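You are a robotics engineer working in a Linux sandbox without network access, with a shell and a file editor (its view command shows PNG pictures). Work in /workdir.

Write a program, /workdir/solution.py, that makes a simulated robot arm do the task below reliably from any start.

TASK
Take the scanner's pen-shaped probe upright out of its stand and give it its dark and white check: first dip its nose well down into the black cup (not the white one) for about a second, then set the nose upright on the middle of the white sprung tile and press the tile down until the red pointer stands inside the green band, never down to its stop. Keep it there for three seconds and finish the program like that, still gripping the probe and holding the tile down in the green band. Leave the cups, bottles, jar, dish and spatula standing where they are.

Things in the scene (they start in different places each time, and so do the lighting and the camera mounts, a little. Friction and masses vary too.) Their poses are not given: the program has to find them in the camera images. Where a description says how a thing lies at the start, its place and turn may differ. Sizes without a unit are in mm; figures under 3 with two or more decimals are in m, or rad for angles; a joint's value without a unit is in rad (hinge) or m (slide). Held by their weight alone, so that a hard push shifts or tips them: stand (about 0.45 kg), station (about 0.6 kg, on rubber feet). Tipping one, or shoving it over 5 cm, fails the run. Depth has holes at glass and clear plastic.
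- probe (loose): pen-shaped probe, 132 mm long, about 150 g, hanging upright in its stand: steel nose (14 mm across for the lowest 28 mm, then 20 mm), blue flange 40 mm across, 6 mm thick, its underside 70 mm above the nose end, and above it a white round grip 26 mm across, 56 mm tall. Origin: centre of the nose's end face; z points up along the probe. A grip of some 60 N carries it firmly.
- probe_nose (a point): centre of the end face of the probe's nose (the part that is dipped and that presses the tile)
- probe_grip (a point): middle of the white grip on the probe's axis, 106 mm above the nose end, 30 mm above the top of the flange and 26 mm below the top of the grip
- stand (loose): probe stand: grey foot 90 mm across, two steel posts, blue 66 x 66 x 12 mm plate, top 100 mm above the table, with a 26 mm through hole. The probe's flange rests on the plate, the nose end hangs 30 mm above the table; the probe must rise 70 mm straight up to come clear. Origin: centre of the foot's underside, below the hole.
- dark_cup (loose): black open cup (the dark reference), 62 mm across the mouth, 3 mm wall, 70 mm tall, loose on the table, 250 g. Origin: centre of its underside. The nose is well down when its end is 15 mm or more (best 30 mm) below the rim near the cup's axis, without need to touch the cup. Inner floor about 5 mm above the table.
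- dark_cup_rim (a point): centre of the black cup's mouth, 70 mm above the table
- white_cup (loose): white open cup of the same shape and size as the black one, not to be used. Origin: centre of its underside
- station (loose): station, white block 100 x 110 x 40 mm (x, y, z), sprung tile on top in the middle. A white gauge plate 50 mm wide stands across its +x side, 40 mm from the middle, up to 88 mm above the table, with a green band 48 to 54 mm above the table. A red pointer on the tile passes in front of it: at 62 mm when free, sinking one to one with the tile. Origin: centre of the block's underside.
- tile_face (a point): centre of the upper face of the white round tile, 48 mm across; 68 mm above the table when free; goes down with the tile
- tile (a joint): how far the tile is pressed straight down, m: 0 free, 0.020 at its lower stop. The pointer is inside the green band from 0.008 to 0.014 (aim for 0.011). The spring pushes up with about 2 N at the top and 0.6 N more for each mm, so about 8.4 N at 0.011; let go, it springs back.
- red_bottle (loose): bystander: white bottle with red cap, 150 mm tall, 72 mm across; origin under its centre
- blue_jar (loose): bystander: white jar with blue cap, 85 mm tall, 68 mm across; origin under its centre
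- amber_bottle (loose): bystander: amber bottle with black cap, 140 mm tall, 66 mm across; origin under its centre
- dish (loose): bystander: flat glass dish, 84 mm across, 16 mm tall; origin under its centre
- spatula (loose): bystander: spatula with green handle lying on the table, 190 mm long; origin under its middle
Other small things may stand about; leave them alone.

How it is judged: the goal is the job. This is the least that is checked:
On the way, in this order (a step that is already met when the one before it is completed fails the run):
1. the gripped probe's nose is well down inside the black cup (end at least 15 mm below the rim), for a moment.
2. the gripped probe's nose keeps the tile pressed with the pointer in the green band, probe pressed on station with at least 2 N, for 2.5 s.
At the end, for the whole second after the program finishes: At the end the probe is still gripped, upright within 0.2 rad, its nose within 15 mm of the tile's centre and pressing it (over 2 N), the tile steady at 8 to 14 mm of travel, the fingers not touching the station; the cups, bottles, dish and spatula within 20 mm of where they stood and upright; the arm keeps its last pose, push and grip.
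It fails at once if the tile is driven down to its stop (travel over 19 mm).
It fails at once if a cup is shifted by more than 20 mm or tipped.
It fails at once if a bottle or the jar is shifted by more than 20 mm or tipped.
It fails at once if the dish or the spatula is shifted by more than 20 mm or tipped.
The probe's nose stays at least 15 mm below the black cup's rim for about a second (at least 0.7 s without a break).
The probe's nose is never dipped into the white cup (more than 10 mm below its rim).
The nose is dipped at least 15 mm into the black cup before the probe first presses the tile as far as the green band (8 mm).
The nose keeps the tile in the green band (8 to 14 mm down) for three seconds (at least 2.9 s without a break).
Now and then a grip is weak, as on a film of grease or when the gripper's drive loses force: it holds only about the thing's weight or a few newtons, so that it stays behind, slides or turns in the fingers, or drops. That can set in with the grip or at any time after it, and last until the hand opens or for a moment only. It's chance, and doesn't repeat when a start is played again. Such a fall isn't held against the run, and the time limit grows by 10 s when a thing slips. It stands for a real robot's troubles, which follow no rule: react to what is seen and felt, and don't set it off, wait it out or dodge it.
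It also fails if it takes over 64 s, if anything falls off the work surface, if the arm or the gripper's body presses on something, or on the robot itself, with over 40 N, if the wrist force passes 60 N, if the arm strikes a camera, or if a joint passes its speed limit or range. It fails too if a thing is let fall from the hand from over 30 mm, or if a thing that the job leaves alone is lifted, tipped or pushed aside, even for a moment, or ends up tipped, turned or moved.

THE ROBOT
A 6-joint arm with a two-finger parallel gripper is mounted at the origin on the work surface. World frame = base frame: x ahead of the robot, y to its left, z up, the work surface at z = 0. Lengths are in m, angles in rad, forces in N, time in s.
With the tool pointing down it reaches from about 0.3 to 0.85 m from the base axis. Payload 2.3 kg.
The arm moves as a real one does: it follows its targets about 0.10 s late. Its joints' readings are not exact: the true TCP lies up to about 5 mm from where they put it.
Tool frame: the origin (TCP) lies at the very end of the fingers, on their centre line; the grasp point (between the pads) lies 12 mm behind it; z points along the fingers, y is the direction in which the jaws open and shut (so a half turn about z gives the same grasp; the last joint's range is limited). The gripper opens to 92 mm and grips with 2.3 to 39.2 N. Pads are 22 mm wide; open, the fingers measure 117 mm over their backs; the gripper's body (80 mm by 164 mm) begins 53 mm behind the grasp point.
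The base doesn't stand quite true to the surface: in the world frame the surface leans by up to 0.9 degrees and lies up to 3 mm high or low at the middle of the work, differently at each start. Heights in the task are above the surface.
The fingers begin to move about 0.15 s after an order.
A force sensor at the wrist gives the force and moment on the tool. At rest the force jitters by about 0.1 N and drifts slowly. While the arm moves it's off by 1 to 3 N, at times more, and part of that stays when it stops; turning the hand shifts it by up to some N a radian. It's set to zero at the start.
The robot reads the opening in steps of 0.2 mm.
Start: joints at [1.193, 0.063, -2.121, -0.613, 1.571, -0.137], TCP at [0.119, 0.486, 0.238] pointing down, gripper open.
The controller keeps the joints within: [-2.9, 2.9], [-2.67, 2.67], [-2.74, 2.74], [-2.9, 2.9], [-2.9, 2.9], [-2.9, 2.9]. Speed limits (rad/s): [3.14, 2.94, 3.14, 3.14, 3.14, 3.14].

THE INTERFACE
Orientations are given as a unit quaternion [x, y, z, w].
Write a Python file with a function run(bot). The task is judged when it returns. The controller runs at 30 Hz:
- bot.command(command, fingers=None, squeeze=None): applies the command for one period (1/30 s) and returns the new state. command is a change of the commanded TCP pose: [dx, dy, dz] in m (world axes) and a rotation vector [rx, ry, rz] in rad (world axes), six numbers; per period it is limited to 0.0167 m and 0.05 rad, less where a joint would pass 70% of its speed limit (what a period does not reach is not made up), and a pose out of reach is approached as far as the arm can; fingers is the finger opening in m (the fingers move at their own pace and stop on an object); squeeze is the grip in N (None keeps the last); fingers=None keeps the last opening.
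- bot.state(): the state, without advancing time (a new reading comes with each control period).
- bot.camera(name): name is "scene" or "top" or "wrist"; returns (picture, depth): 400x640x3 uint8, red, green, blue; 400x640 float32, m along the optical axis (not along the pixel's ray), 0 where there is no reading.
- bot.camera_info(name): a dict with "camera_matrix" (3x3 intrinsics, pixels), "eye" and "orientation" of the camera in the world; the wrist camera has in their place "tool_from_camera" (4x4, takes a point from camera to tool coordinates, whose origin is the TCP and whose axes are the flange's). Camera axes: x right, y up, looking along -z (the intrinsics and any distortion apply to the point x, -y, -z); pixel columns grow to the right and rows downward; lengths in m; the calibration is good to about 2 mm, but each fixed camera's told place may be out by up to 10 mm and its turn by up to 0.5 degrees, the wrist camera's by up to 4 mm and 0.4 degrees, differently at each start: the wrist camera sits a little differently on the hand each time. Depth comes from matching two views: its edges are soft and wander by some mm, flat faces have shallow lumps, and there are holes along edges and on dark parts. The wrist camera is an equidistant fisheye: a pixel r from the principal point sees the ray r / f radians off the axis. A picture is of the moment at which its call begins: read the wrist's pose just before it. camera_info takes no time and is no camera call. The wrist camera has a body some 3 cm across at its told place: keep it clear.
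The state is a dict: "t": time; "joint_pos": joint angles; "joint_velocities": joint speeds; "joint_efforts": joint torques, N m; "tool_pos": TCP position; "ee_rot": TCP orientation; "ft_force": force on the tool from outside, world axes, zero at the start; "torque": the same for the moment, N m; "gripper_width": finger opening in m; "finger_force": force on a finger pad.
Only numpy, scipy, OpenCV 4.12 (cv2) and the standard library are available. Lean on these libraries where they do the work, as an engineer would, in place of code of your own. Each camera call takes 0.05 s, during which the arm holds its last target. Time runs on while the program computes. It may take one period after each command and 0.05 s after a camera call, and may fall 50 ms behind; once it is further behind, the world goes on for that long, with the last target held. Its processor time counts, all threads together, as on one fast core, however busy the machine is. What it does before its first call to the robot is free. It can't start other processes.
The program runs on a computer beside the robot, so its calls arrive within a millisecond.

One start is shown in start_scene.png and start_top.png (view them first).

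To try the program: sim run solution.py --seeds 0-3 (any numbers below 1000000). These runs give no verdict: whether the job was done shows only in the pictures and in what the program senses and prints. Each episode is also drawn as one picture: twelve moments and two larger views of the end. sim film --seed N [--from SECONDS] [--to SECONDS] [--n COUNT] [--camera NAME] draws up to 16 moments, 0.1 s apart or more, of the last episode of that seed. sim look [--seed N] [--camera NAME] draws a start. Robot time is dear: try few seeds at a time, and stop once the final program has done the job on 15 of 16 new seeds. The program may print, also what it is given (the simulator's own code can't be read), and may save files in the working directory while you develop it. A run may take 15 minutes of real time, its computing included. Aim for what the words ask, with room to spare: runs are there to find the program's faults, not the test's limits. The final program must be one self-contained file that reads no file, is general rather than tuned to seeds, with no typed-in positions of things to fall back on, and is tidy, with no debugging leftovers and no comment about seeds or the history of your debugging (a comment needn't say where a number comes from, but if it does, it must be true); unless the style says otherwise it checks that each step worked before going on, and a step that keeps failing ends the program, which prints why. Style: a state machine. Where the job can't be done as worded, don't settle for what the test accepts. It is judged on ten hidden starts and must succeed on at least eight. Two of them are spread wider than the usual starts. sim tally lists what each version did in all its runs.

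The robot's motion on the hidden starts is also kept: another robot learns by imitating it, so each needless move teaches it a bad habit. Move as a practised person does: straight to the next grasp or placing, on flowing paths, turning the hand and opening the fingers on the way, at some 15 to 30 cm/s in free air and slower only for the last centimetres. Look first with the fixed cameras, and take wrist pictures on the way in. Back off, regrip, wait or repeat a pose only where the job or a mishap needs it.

View /workdir/start_scene.png

View /workdir/start_top.png

```bash
cd /workdir; ls -la; sim --help; sim run --help; sim look --help; sim film --help; python -c "import matplotlib; print(matplotlib.__version__)"; nproc
```

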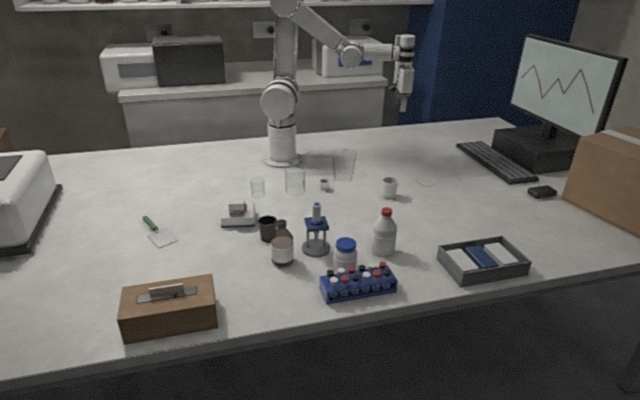

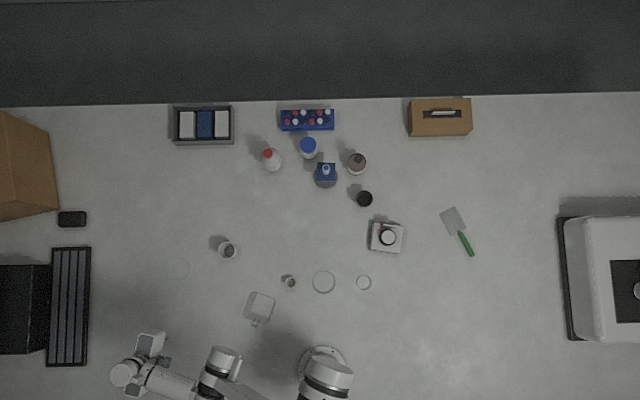

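```text
total 680
drwxr-xr-x  3 agent agent   4096 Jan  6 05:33 .
drwxr-xr-x 23 root  root    4096 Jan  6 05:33 ..
drwxr-xr-x  2 agent agent   4096 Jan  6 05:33 pics
-rw-r--r--  1 agent agent 345351 Jan  1  1970 start_scene.png
-rw-r--r--  1 agent agent 334767 Jan  1  1970 start_top.png
usage: sim [-h] {run,look,film,tally} ...

positional arguments:
  {run,look,film,tally}

options:
  -h, --help            show this help message and exit
usage: sim run [-h] [--seeds SEEDS] [--film] program

positional arguments:
  program

options:
  -h, --help     show this help message and exit
  --seeds SEEDS
  --film
usage: sim look [-h] [--seed SEED] [--camera CAMERA]

options:
  -h, --help       show this help message and exit
  --seed SEED
  --camera CAMERA
usage: sim film [-h] [--seed SEED] [--from START] [--to STOP] [--n N]
                [--camera CAMERA]

options:
  -h, --help       show this help message and exit
  --seed SEED
  --from START
  --to STOP
  --n N
  --camera CAMERA
4
Traceback (most recent call last):
  File "<string>", line 1, in <module>
    import matplotlib; print(matplotlib.__version__)
    ^^^^^^^^^^^^^^^^^
ModuleNotFoundError: No module named 'matplotlib'
```

```bash
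cd /workdir; mkdir -p d; cat > cap.py <<'E'
import numpy as np, pickle, os, time
def run(bot):
    o={'state':bot.state()}
    for c in ['top','scene','wrist']:
        o[c]=(bot.camera(c),bot.camera_info(c))
    o['top2']=(bot.camera('top'),bot.camera_info('top'))
    n=len([f for f in os.listdir('/workdir/d') if f.startswith('cap')])
    pickle.dump(o,open(f'/workdir/d/cap{n}.pk','wb'))
    if n==0:
        print(o['state'])
        for c in ['top','scene','wrist']: print(o[c][1])
E
sim run cap.py --seeds 0-7; ls d pics
```

```text
seed 0: ran (1.5 s)
  peaks (forces smoothed over 0.04 s; joint_speed as a share of its limit): {'wrist_N': 0.01, 'joint_speed': 0.0}
seed 1: ran (1.5 s)
  peaks (forces smoothed over 0.04 s; joint_speed as a share of its limit): {'wrist_N': 0.02, 'joint_speed': 0.0}
  printed:
    {'t': 0.0, 'joint_pos': array([ 1.19301212,  0.06392881, -2.1215345 , -0.61257982,  1.57081018,
           -0.13698921]), 'joint_velocities': array([-2.98433955e-04,  2.96107192e-04, -1.56399542e-03, -4.18155130e-05,
            1.19272949e-03,  1.40098078e-03]), 'joint_efforts': array([-2.07045068e-01, -1.56019427e+01,  1.37044959e+01, -3.70372109e+00,
            7.09172926e-04,  9.65125685e-03]), 'tool_pos': array([0.11902425, 0.48509823, 0.23766665]), 'ee_rot': array([ 7.86915953e-01,  6.17059311e-01, -9.04946866e-04,  5.19791734e-04]), 'ft_force': array([0., 0., 0.]), 'torque': array([0.01003456, 0.00668932, 0.00378113]), 'finger_force': 0.0, 'gripper_width': 0.09179999999999999}
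    {'camera_matrix': array([[446.39481581,   0.        , 320.83648953],
           [  0.        , 446.39481581, 203.28796677],
           [  0.        ,   0.        ,   1.        ]]), 'eye': array([0.37105623, 0.00417734, 1.63225412]), 'orientation': array([-0.05053776,  0.04699157,  0.71256754, -0.69820143])}
    {'camera_matrix': array([[447.56490436,   0.        , 315.87658618],
           [  0.        , 447.56490436, 202.44048412],
           [  0.        ,   0.        ,   1.        ]]), 'eye': array([ 1.79275215, -0.3506508 ,  0.77792763]), 'orientation': array([0.41058255, 0.30383561, 0.51617939, 0.68750616])}
    {'camera_matrix': array([[359.2096755 ,   0.        , 315.77059551],
           [  0.        , 359.2096755 , 205.33786605],
           [  0.        ,   0.        ,   1.        ]]), 'tool_from_camera': array([[ 4.60951670e-04,  9.63589273e-01,  2.67386424e-01,
             7.40354380e-02],
           [ 9.99998880e-01, -6.33978058e-05, -1.49544506e-03,
            -2.10565253e-02],
           [-1.42404311e-03,  2.67386814e-01, -9.63588223e-01,
            -1.50702316e-01],
           [ 0.00000000e+00,  0.00000000e+00,  0.00000000e+00,
             1.00000000e+00]])}
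seed 2: ran (1.5 s)
  peaks (forces smoothed over 0.04 s; joint_speed as a share of its limit): {'wrist_N': 0.01, 'joint_speed': 0.0}
seed 3: ran (1.5 s)
  peaks (forces smoothed over 0.04 s; joint_speed as a share of its limit): {'wrist_N': 0.03, 'joint_speed': 0.0}
seed 4: ran (1.5 s)
  peaks (forces smoothed over 0.04 s; joint_speed as a share of its limit): {'wrist_N': 0.01, 'joint_speed': 0.0}
seed 5: ran (1.5 s)
  peaks (forces smoothed over 0.04 s; joint_speed as a share of its limit): {'wrist_N': 0.02, 'joint_speed': 0.0}
seed 6: ran (1.5 s)
  peaks (forces smoothed over 0.04 s; joint_speed as a share of its limit): {'wrist_N': 0.02, 'joint_speed': 0.0}
seed 7: ran (1.5 s)
  peaks (forces smoothed over 0.04 s; joint_speed as a share of its limit): {'wrist_N': 0.02, 'joint_speed': 0.0}
8 run
d:
cap0.pk
cap1.pk
cap2.pk
cap3.pk
cap4.pk
cap5.pk
cap6.pk
cap7.pk

pics:
```

```bash
cd /workdir; cat > v.py <<'E'
import pickle,numpy as np,cv2
from scipy.spatial.transform import Rotation as R
T=[];S=[];D=[]
for i in range(8):
    o=pickle.load(open(f'd/cap{i}.pk','rb'))
    (im,d),inf=o['top']; print(inf['eye'],o['scene'][1]['eye'],inf['camera_matrix'][0,0], o['wrist'][1]['tool_from_camera'][:3,3])
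    T.append(cv2.resize(im[80:340,150:490,::-1],None,fx=1.5,fy=1.5,interpolation=cv2.INTER_CUBIC))
    S.append(cv2.resize(o['scene'][0][0][100:360,150:490,::-1],None,fx=1.5,fy=1.5,interpolation=cv2.INTER_CUBIC))
g=lambda L:np.vstack([np.hstack(L[:4]),np.hstack(L[4:])])
cv2.imwrite('t.png',g(T));cv2.imwrite('s.png',g(S))
o=pickle.load(open('d/cap0.pk','rb'));cv2.imwrite('w.png',o['wrist'][0][0][...,::-1])
E
python v.py
```

View /workdir/t.png

View /workdir/s.png

View /workdir/w.png

```text
[0.37105623 0.00417734 1.63225412] [ 1.79275215 -0.3506508   0.77792763] 446.3948158123524 [ 0.07403544 -0.02105653 -0.15070232]
[ 0.35391953 -0.00573915  1.63388886] [ 1.7847458  -0.33977032  0.83251613] 446.3948158123524 [ 0.07403546 -0.02105781 -0.15070245]
[3.61402380e-01 8.21962184e-04 1.63834427e+00] [ 1.7943486  -0.33016706  0.81597907] 446.3948158123524 [ 0.07403311 -0.0210692  -0.15069967]
[ 0.37366445 -0.02272448  1.61435416] [ 1.77870401 -0.3380305   0.83453366] 446.3948158123524 [ 0.074035   -0.0210525  -0.15070135]
[ 0.36327061 -0.00750488  1.61936491] [ 1.7869462  -0.35124837  0.81351016] 446.3948158123524 [ 0.07403301 -0.02106693 -0.15069932]
[ 0.40561753 -0.01587161  1.62974195] [ 1.78987149 -0.3356241   0.8156156 ] 446.3948158123524 [ 0.07403583 -0.0210563  -0.15070292]
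[ 0.36706668 -0.0065242   1.63624354] [ 1.80139098 -0.31017002  0.81448844] 446.3948158123524 [ 0.07403586 -0.02105383 -0.15070278]
[ 0.33523885 -0.02836822  1.61418759] [ 1.76605512 -0.35463262  0.79889564] 446.3948158123524 [ 0.07403803 -0.02105601 -0.15070635]
```

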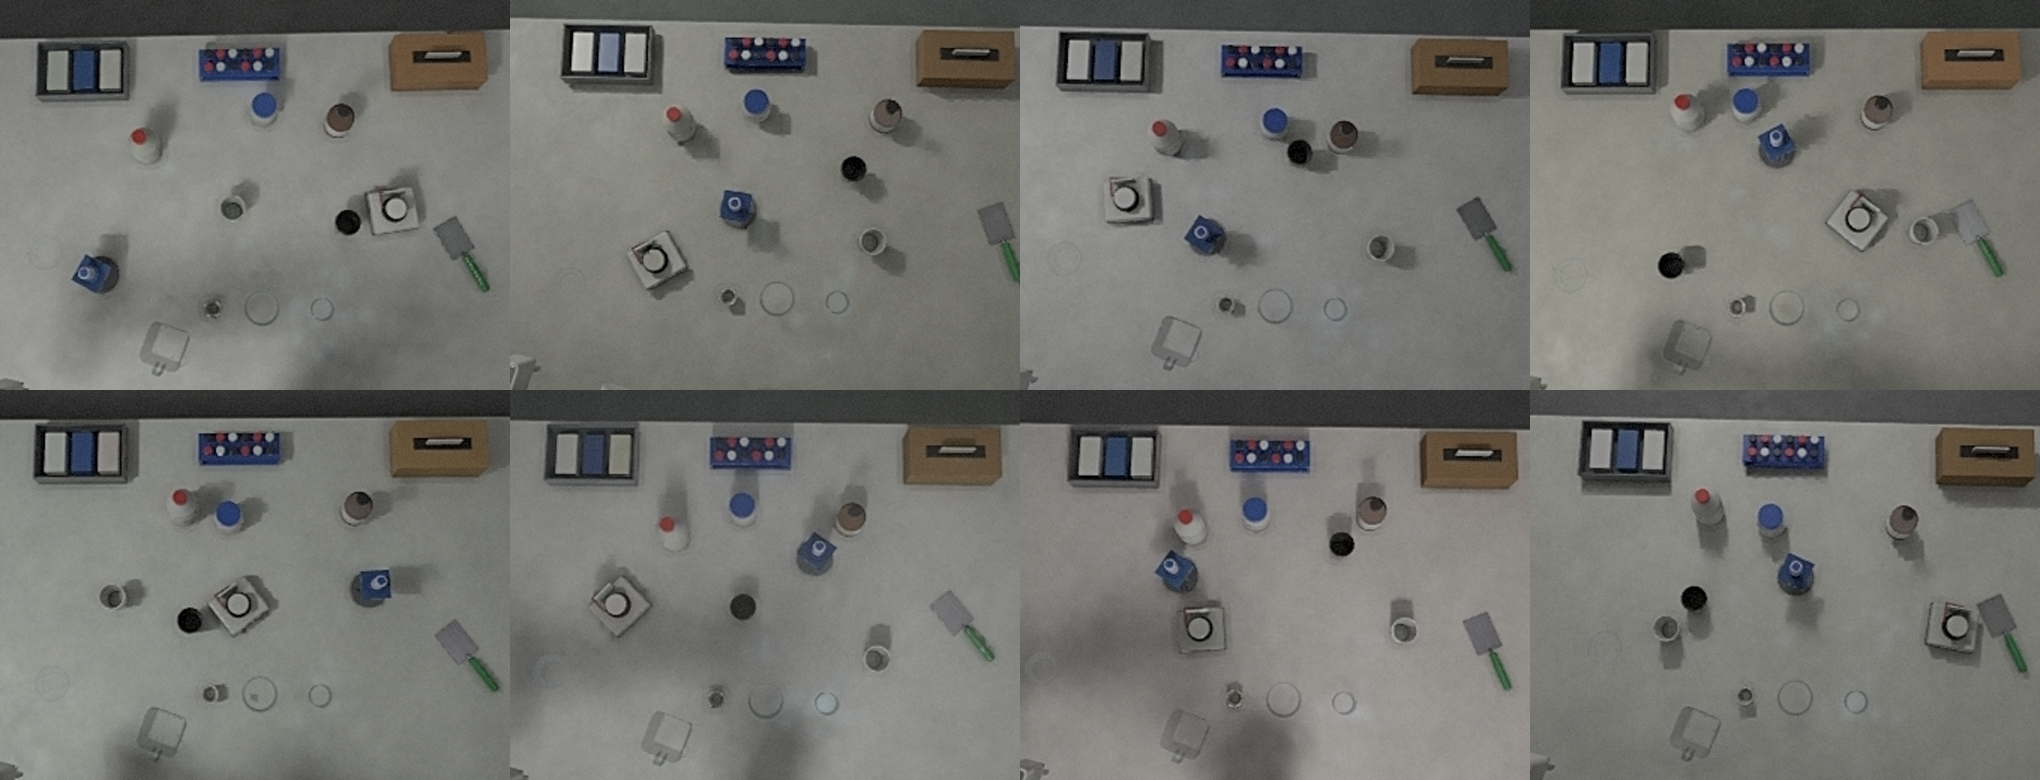

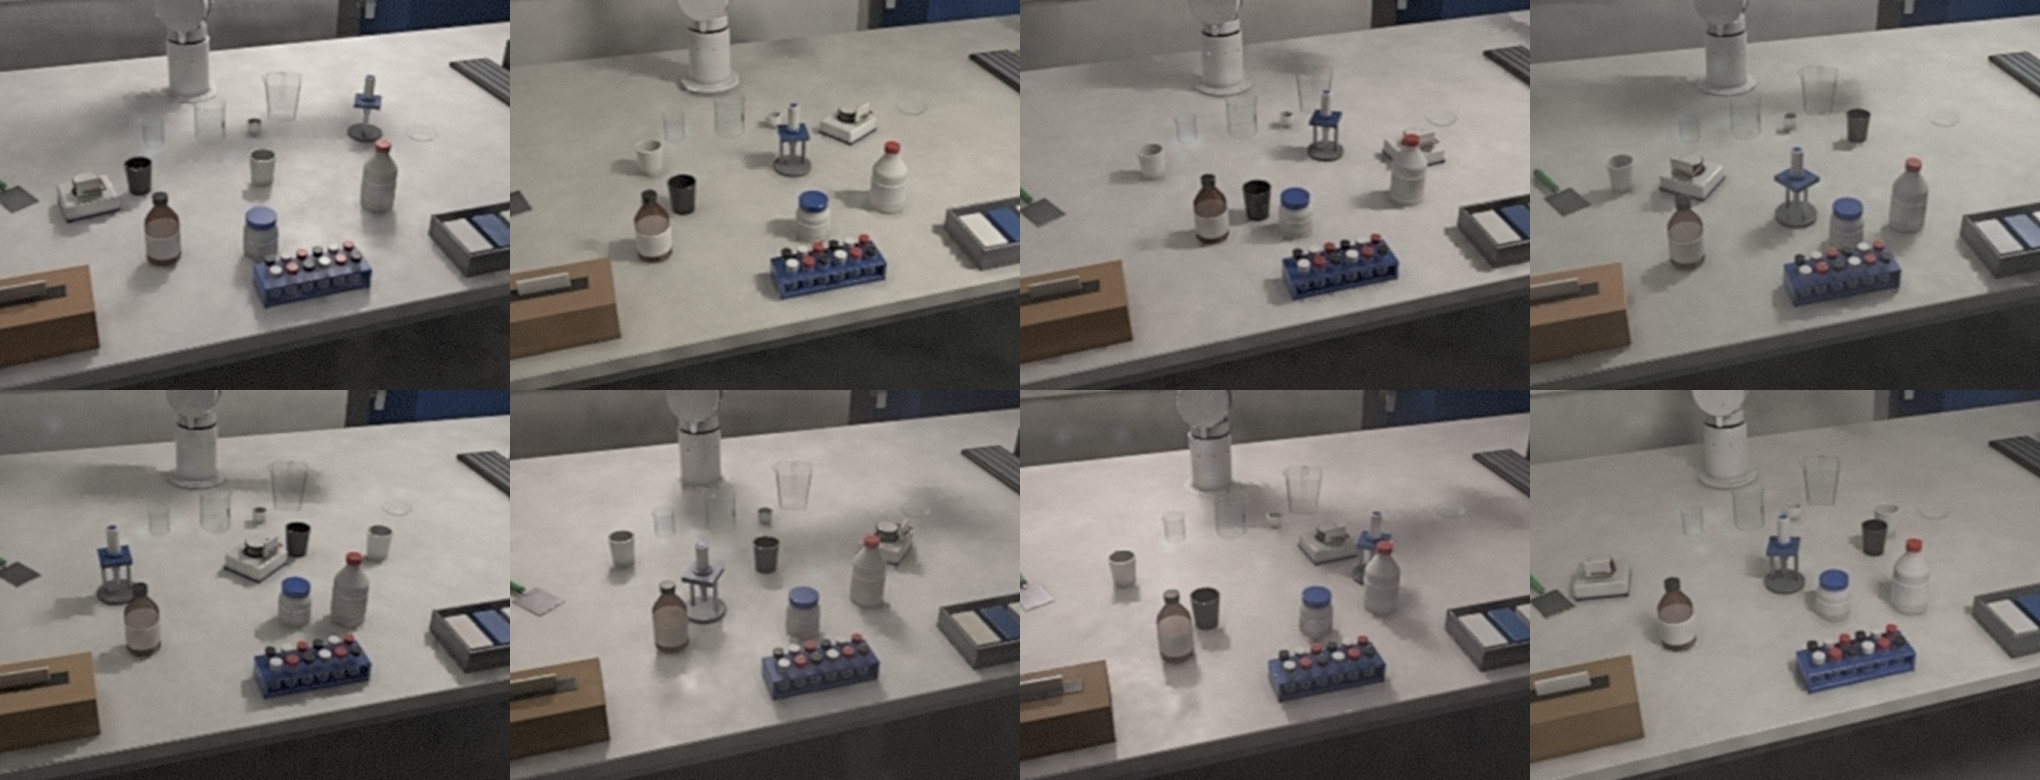

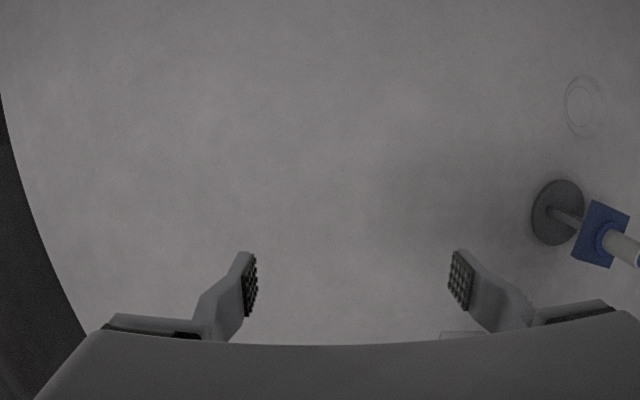

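```bash
cd /workdir; cat > v2.py <<'E'
import pickle,numpy as np,cv2
from scipy.spatial.transform import Rotation as R
def cloud(d,inf):
    K=inf['camera_matrix'];v,u=np.mgrid[:400,:640]
    p=np.stack([(u-K[0,2])/K[0,0]*d,-(v-K[1,2])/K[1,1]*d,-d],-1)
    return p@R.from_quat(inf['orientation']).as_matrix().T+inf['eye']
T=[]
for i in range(4):
    o=pickle.load(open(f'd/cap{i}.pk','rb'))
    (im,d),inf=o['top'];P=cloud(d,inf)
    m=(d>0)&(abs(P[...,2])<.03)&(P[...,0]>.2)&(P[...,0]<.8)&(abs(P[...,1])<.6)
    for k in range(4):
        c=np.linalg.lstsq(np.c_[P[m][:,:2],np.ones(m.sum())],P[m][:,2],rcond=None)[0]
        h=P[...,2]-P[...,:2]@c[:2]-c[2]; s=h[m].std(); m&=abs(h)<3*s
    d2=o['top2'][0][1]
    print(c,s,(d-d2)[m&(d2>0)].std())
    c=cv2.applyColorMap(np.clip((h+.02)/.18*255,0,255).astype('u1'),cv2.COLORMAP_TURBO);c[d==0]=0
    T.append(np.hstack([cv2.resize(x[120:300,180:470],None,fx=3,fy=3,interpolation=cv2.INTER_NEAREST) for x in (im[...,::-1],c)]))
cv2.imwrite('t.png',np.vstack(T[:3]))
E
python v2.py
```

View /workdir/t.png

```text
[-0.01471069  0.00660423 -0.00144887] 0.004576078261339387 0.0057681096
[ 0.01169829 -0.00175072 -0.00283942] 0.004541426565364267 0.005747507
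[0.00681463 0.0116406  0.00100676] 0.004541892968402059 0.0058108466
[-0.00280486  0.00963917  0.0057168 ] 0.0044506062314081975 0.0056490498
```

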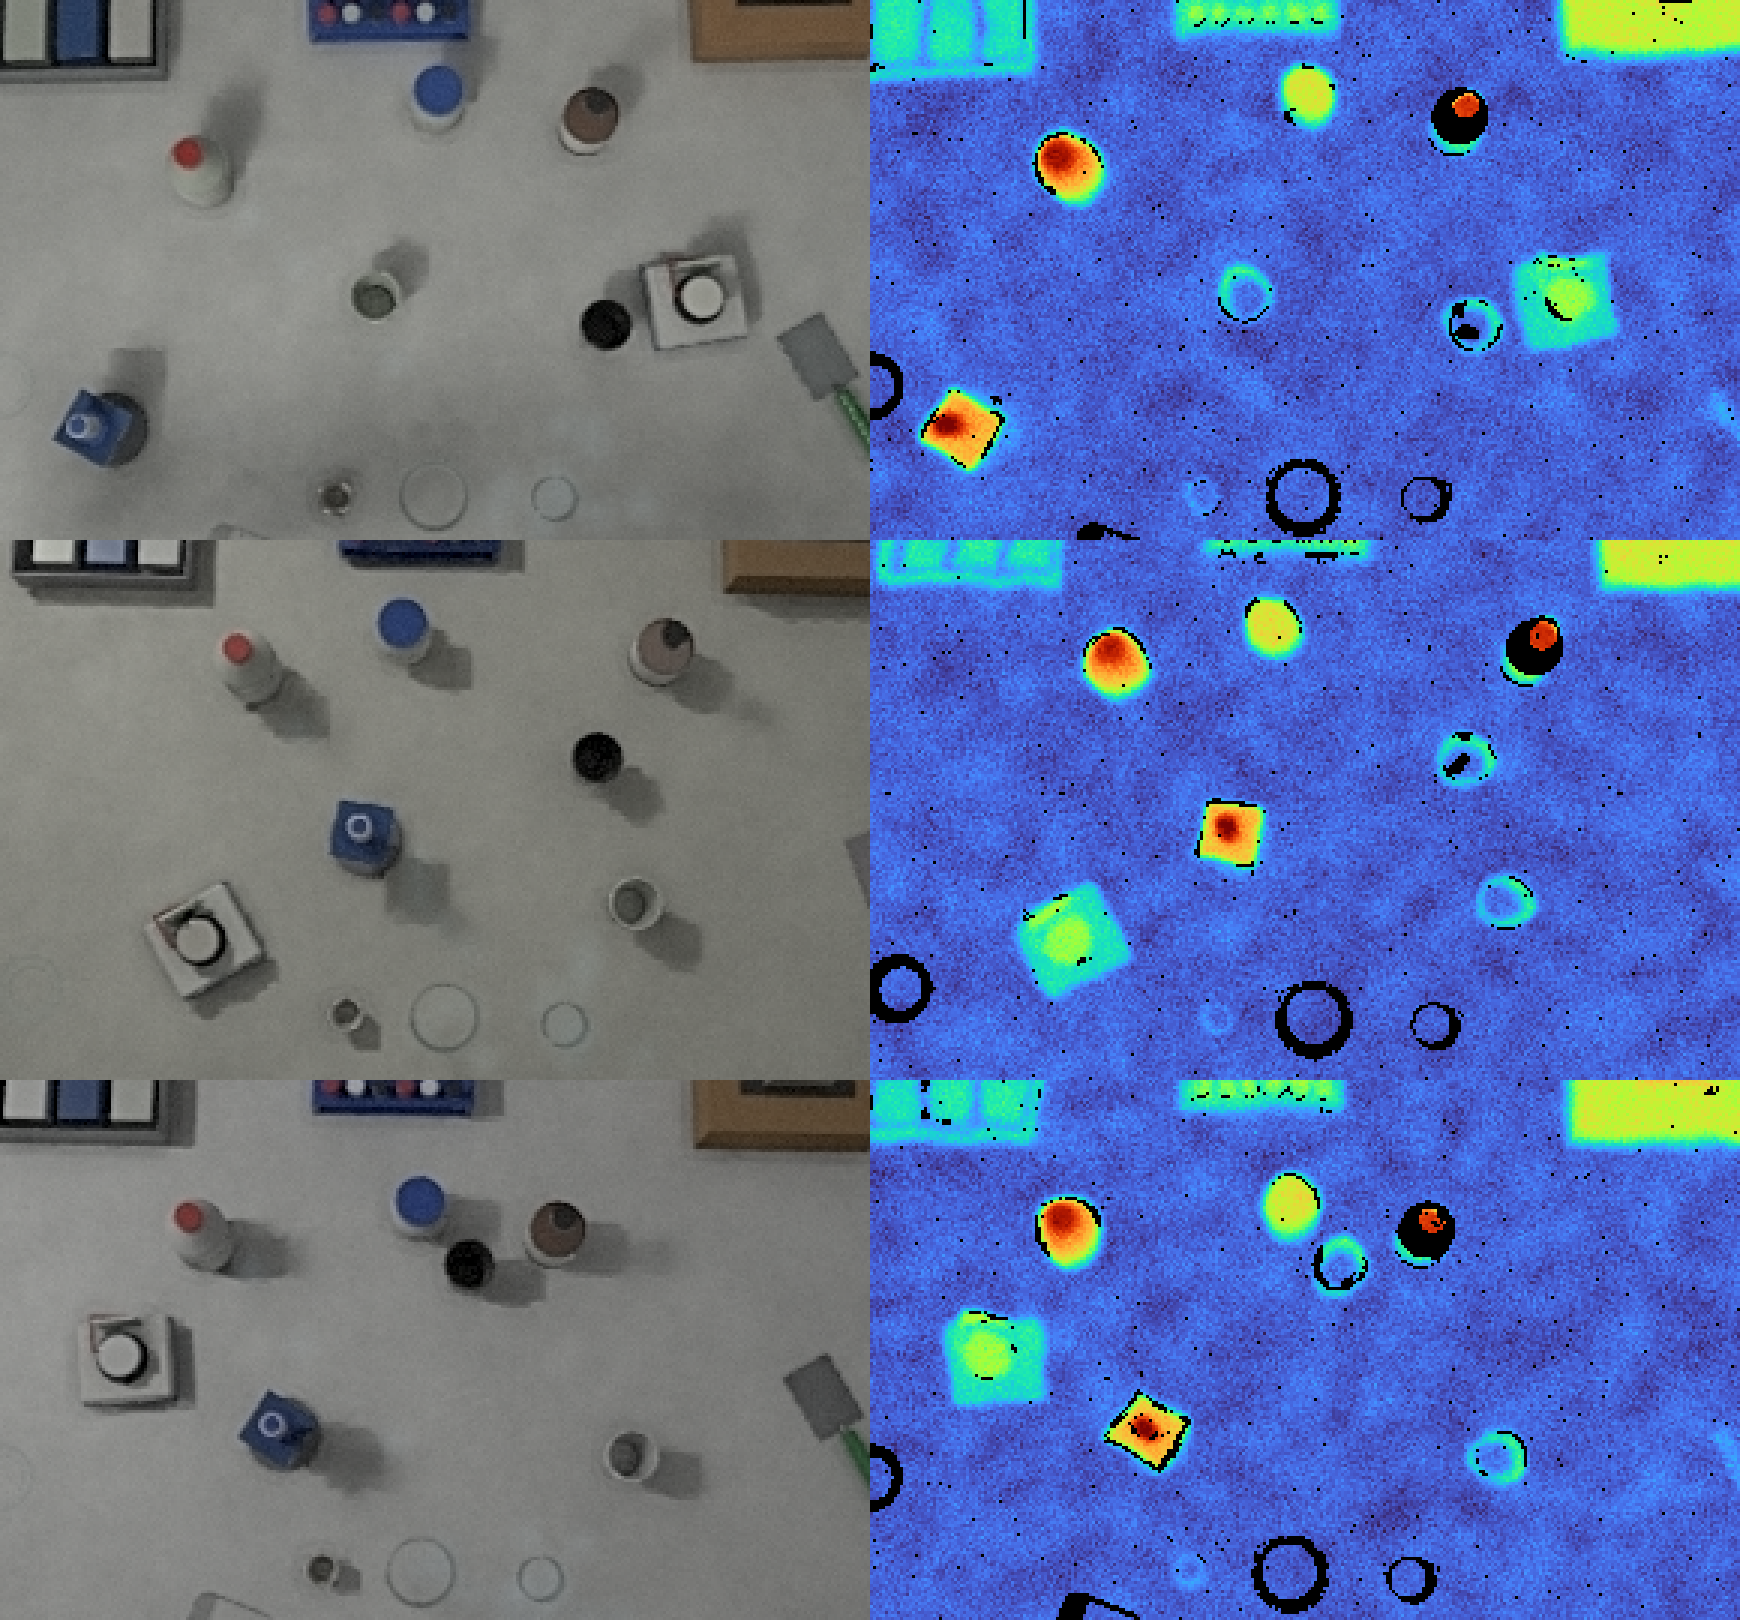

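```bash
cd /workdir; cat > v3.py <<'E'
import pickle,numpy as np,cv2
from scipy.spatial.transform import Rotation as R
np.set_printoptions(precision=1,suppress=True)
def wc(d,inf):
    K=inf['camera_matrix'];v,u=np.mgrid[:400,:640]
    a=(u-K[0,2])/K[0,0];b=(v-K[1,2])/K[1,1];r=np.hypot(a,b);s=np.tan(r)/r
    p=np.stack([a*s*d,-b*s*d,-d],-1);T=inf['tool_from_camera']
    return p@T[:3,:3].T+T[:3,3]
L=[]
for i in range(8):
    o=pickle.load(open(f'd/cap{i}.pk','rb'))
    (im,d),inf=o['wrist'];P=wc(d,inf)
    out=[]
    for sg in(-1,1):
        m=(d>0)&(P[...,2]>-.03)&(P[...,2]<.01)&(abs(P[...,0])<.025)&(abs(P[...,1]-sg*.05)<.025)
        out.append(np.median(P[m],0)*1e3)
    W=P@R.from_quat(o['state']['ee_rot']).as_matrix().T+o['state']['tool_pos']
    m=(d>0)&(abs(W[...,2])<.015);m[:,:100]=0;m[:,500:]=0;m[230:]=0
    A=np.c_[W[m][:,:2]-W[m][:,:2].mean(0),np.ones(m.sum())];c=np.linalg.lstsq(A,W[m][:,2],rcond=None)[0]
    print(out,(out[0]+out[1])/2,c*1e3,(W[m][:,2]-A@c).std()*1e3)
    if i<4:
        c=cv2.applyColorMap(np.clip((P[...,2]+.08)/.34*255,0,255).astype('u1'),cv2.COLORMAP_TURBO);c[d==0]=0
        L.append(np.hstack([im[...,::-1],c]))
cv2.imwrite('t.png',np.vstack(L))
E
python v3.py
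```

View /workdir/t.png

```text
[array([  6.6, -50.6, -20.2]), array([  4.2,  45. , -18.8])] [  5.4  -2.8 -19.5] [-10.3   1.    8. ] 0.8236424864266755
[array([  8. , -48. , -20.8]), array([  4.9,  48.3, -19.5])] [  6.5   0.1 -20.1] [15.4  6.2 -5.5] 0.836287283064184
[array([  4.7, -47.7, -20.2]), array([  1.8,  49. , -19.6])] [  3.2   0.6 -19.9] [10.1 12.9  3.4] 0.835949808201034
[array([  6.6, -46.7, -20.6]), array([  3.2,  48.9, -19.1])] [  4.9   1.1 -19.9] [-1.9 11.6 10.4] 0.8204908050532302
[array([ 10.1, -47.5, -20. ]), array([  7.3,  49.5, -19.2])] [  8.7   1.  -19.6] [ 4.5 16.1  4.7] 0.827856463817565
[array([  7.9, -46.8, -21.4]), array([  6.1,  48.5, -18.5])] [  7.    0.8 -19.9] [-7.1  3.1 13.2] 0.742827784706316
[array([  8.6, -48.3, -19.1]), array([  6.2,  48.6, -18.4])] [  7.4   0.2 -18.8] [-6.5 -1.1  3.8] 0.8246072470625591
[array([  8.2, -49.1, -20.4]), array([  4.7,  46.9, -20.2])] [  6.4  -1.1 -20.3] [11.5 11.   7.2] 0.8253452584842856
```

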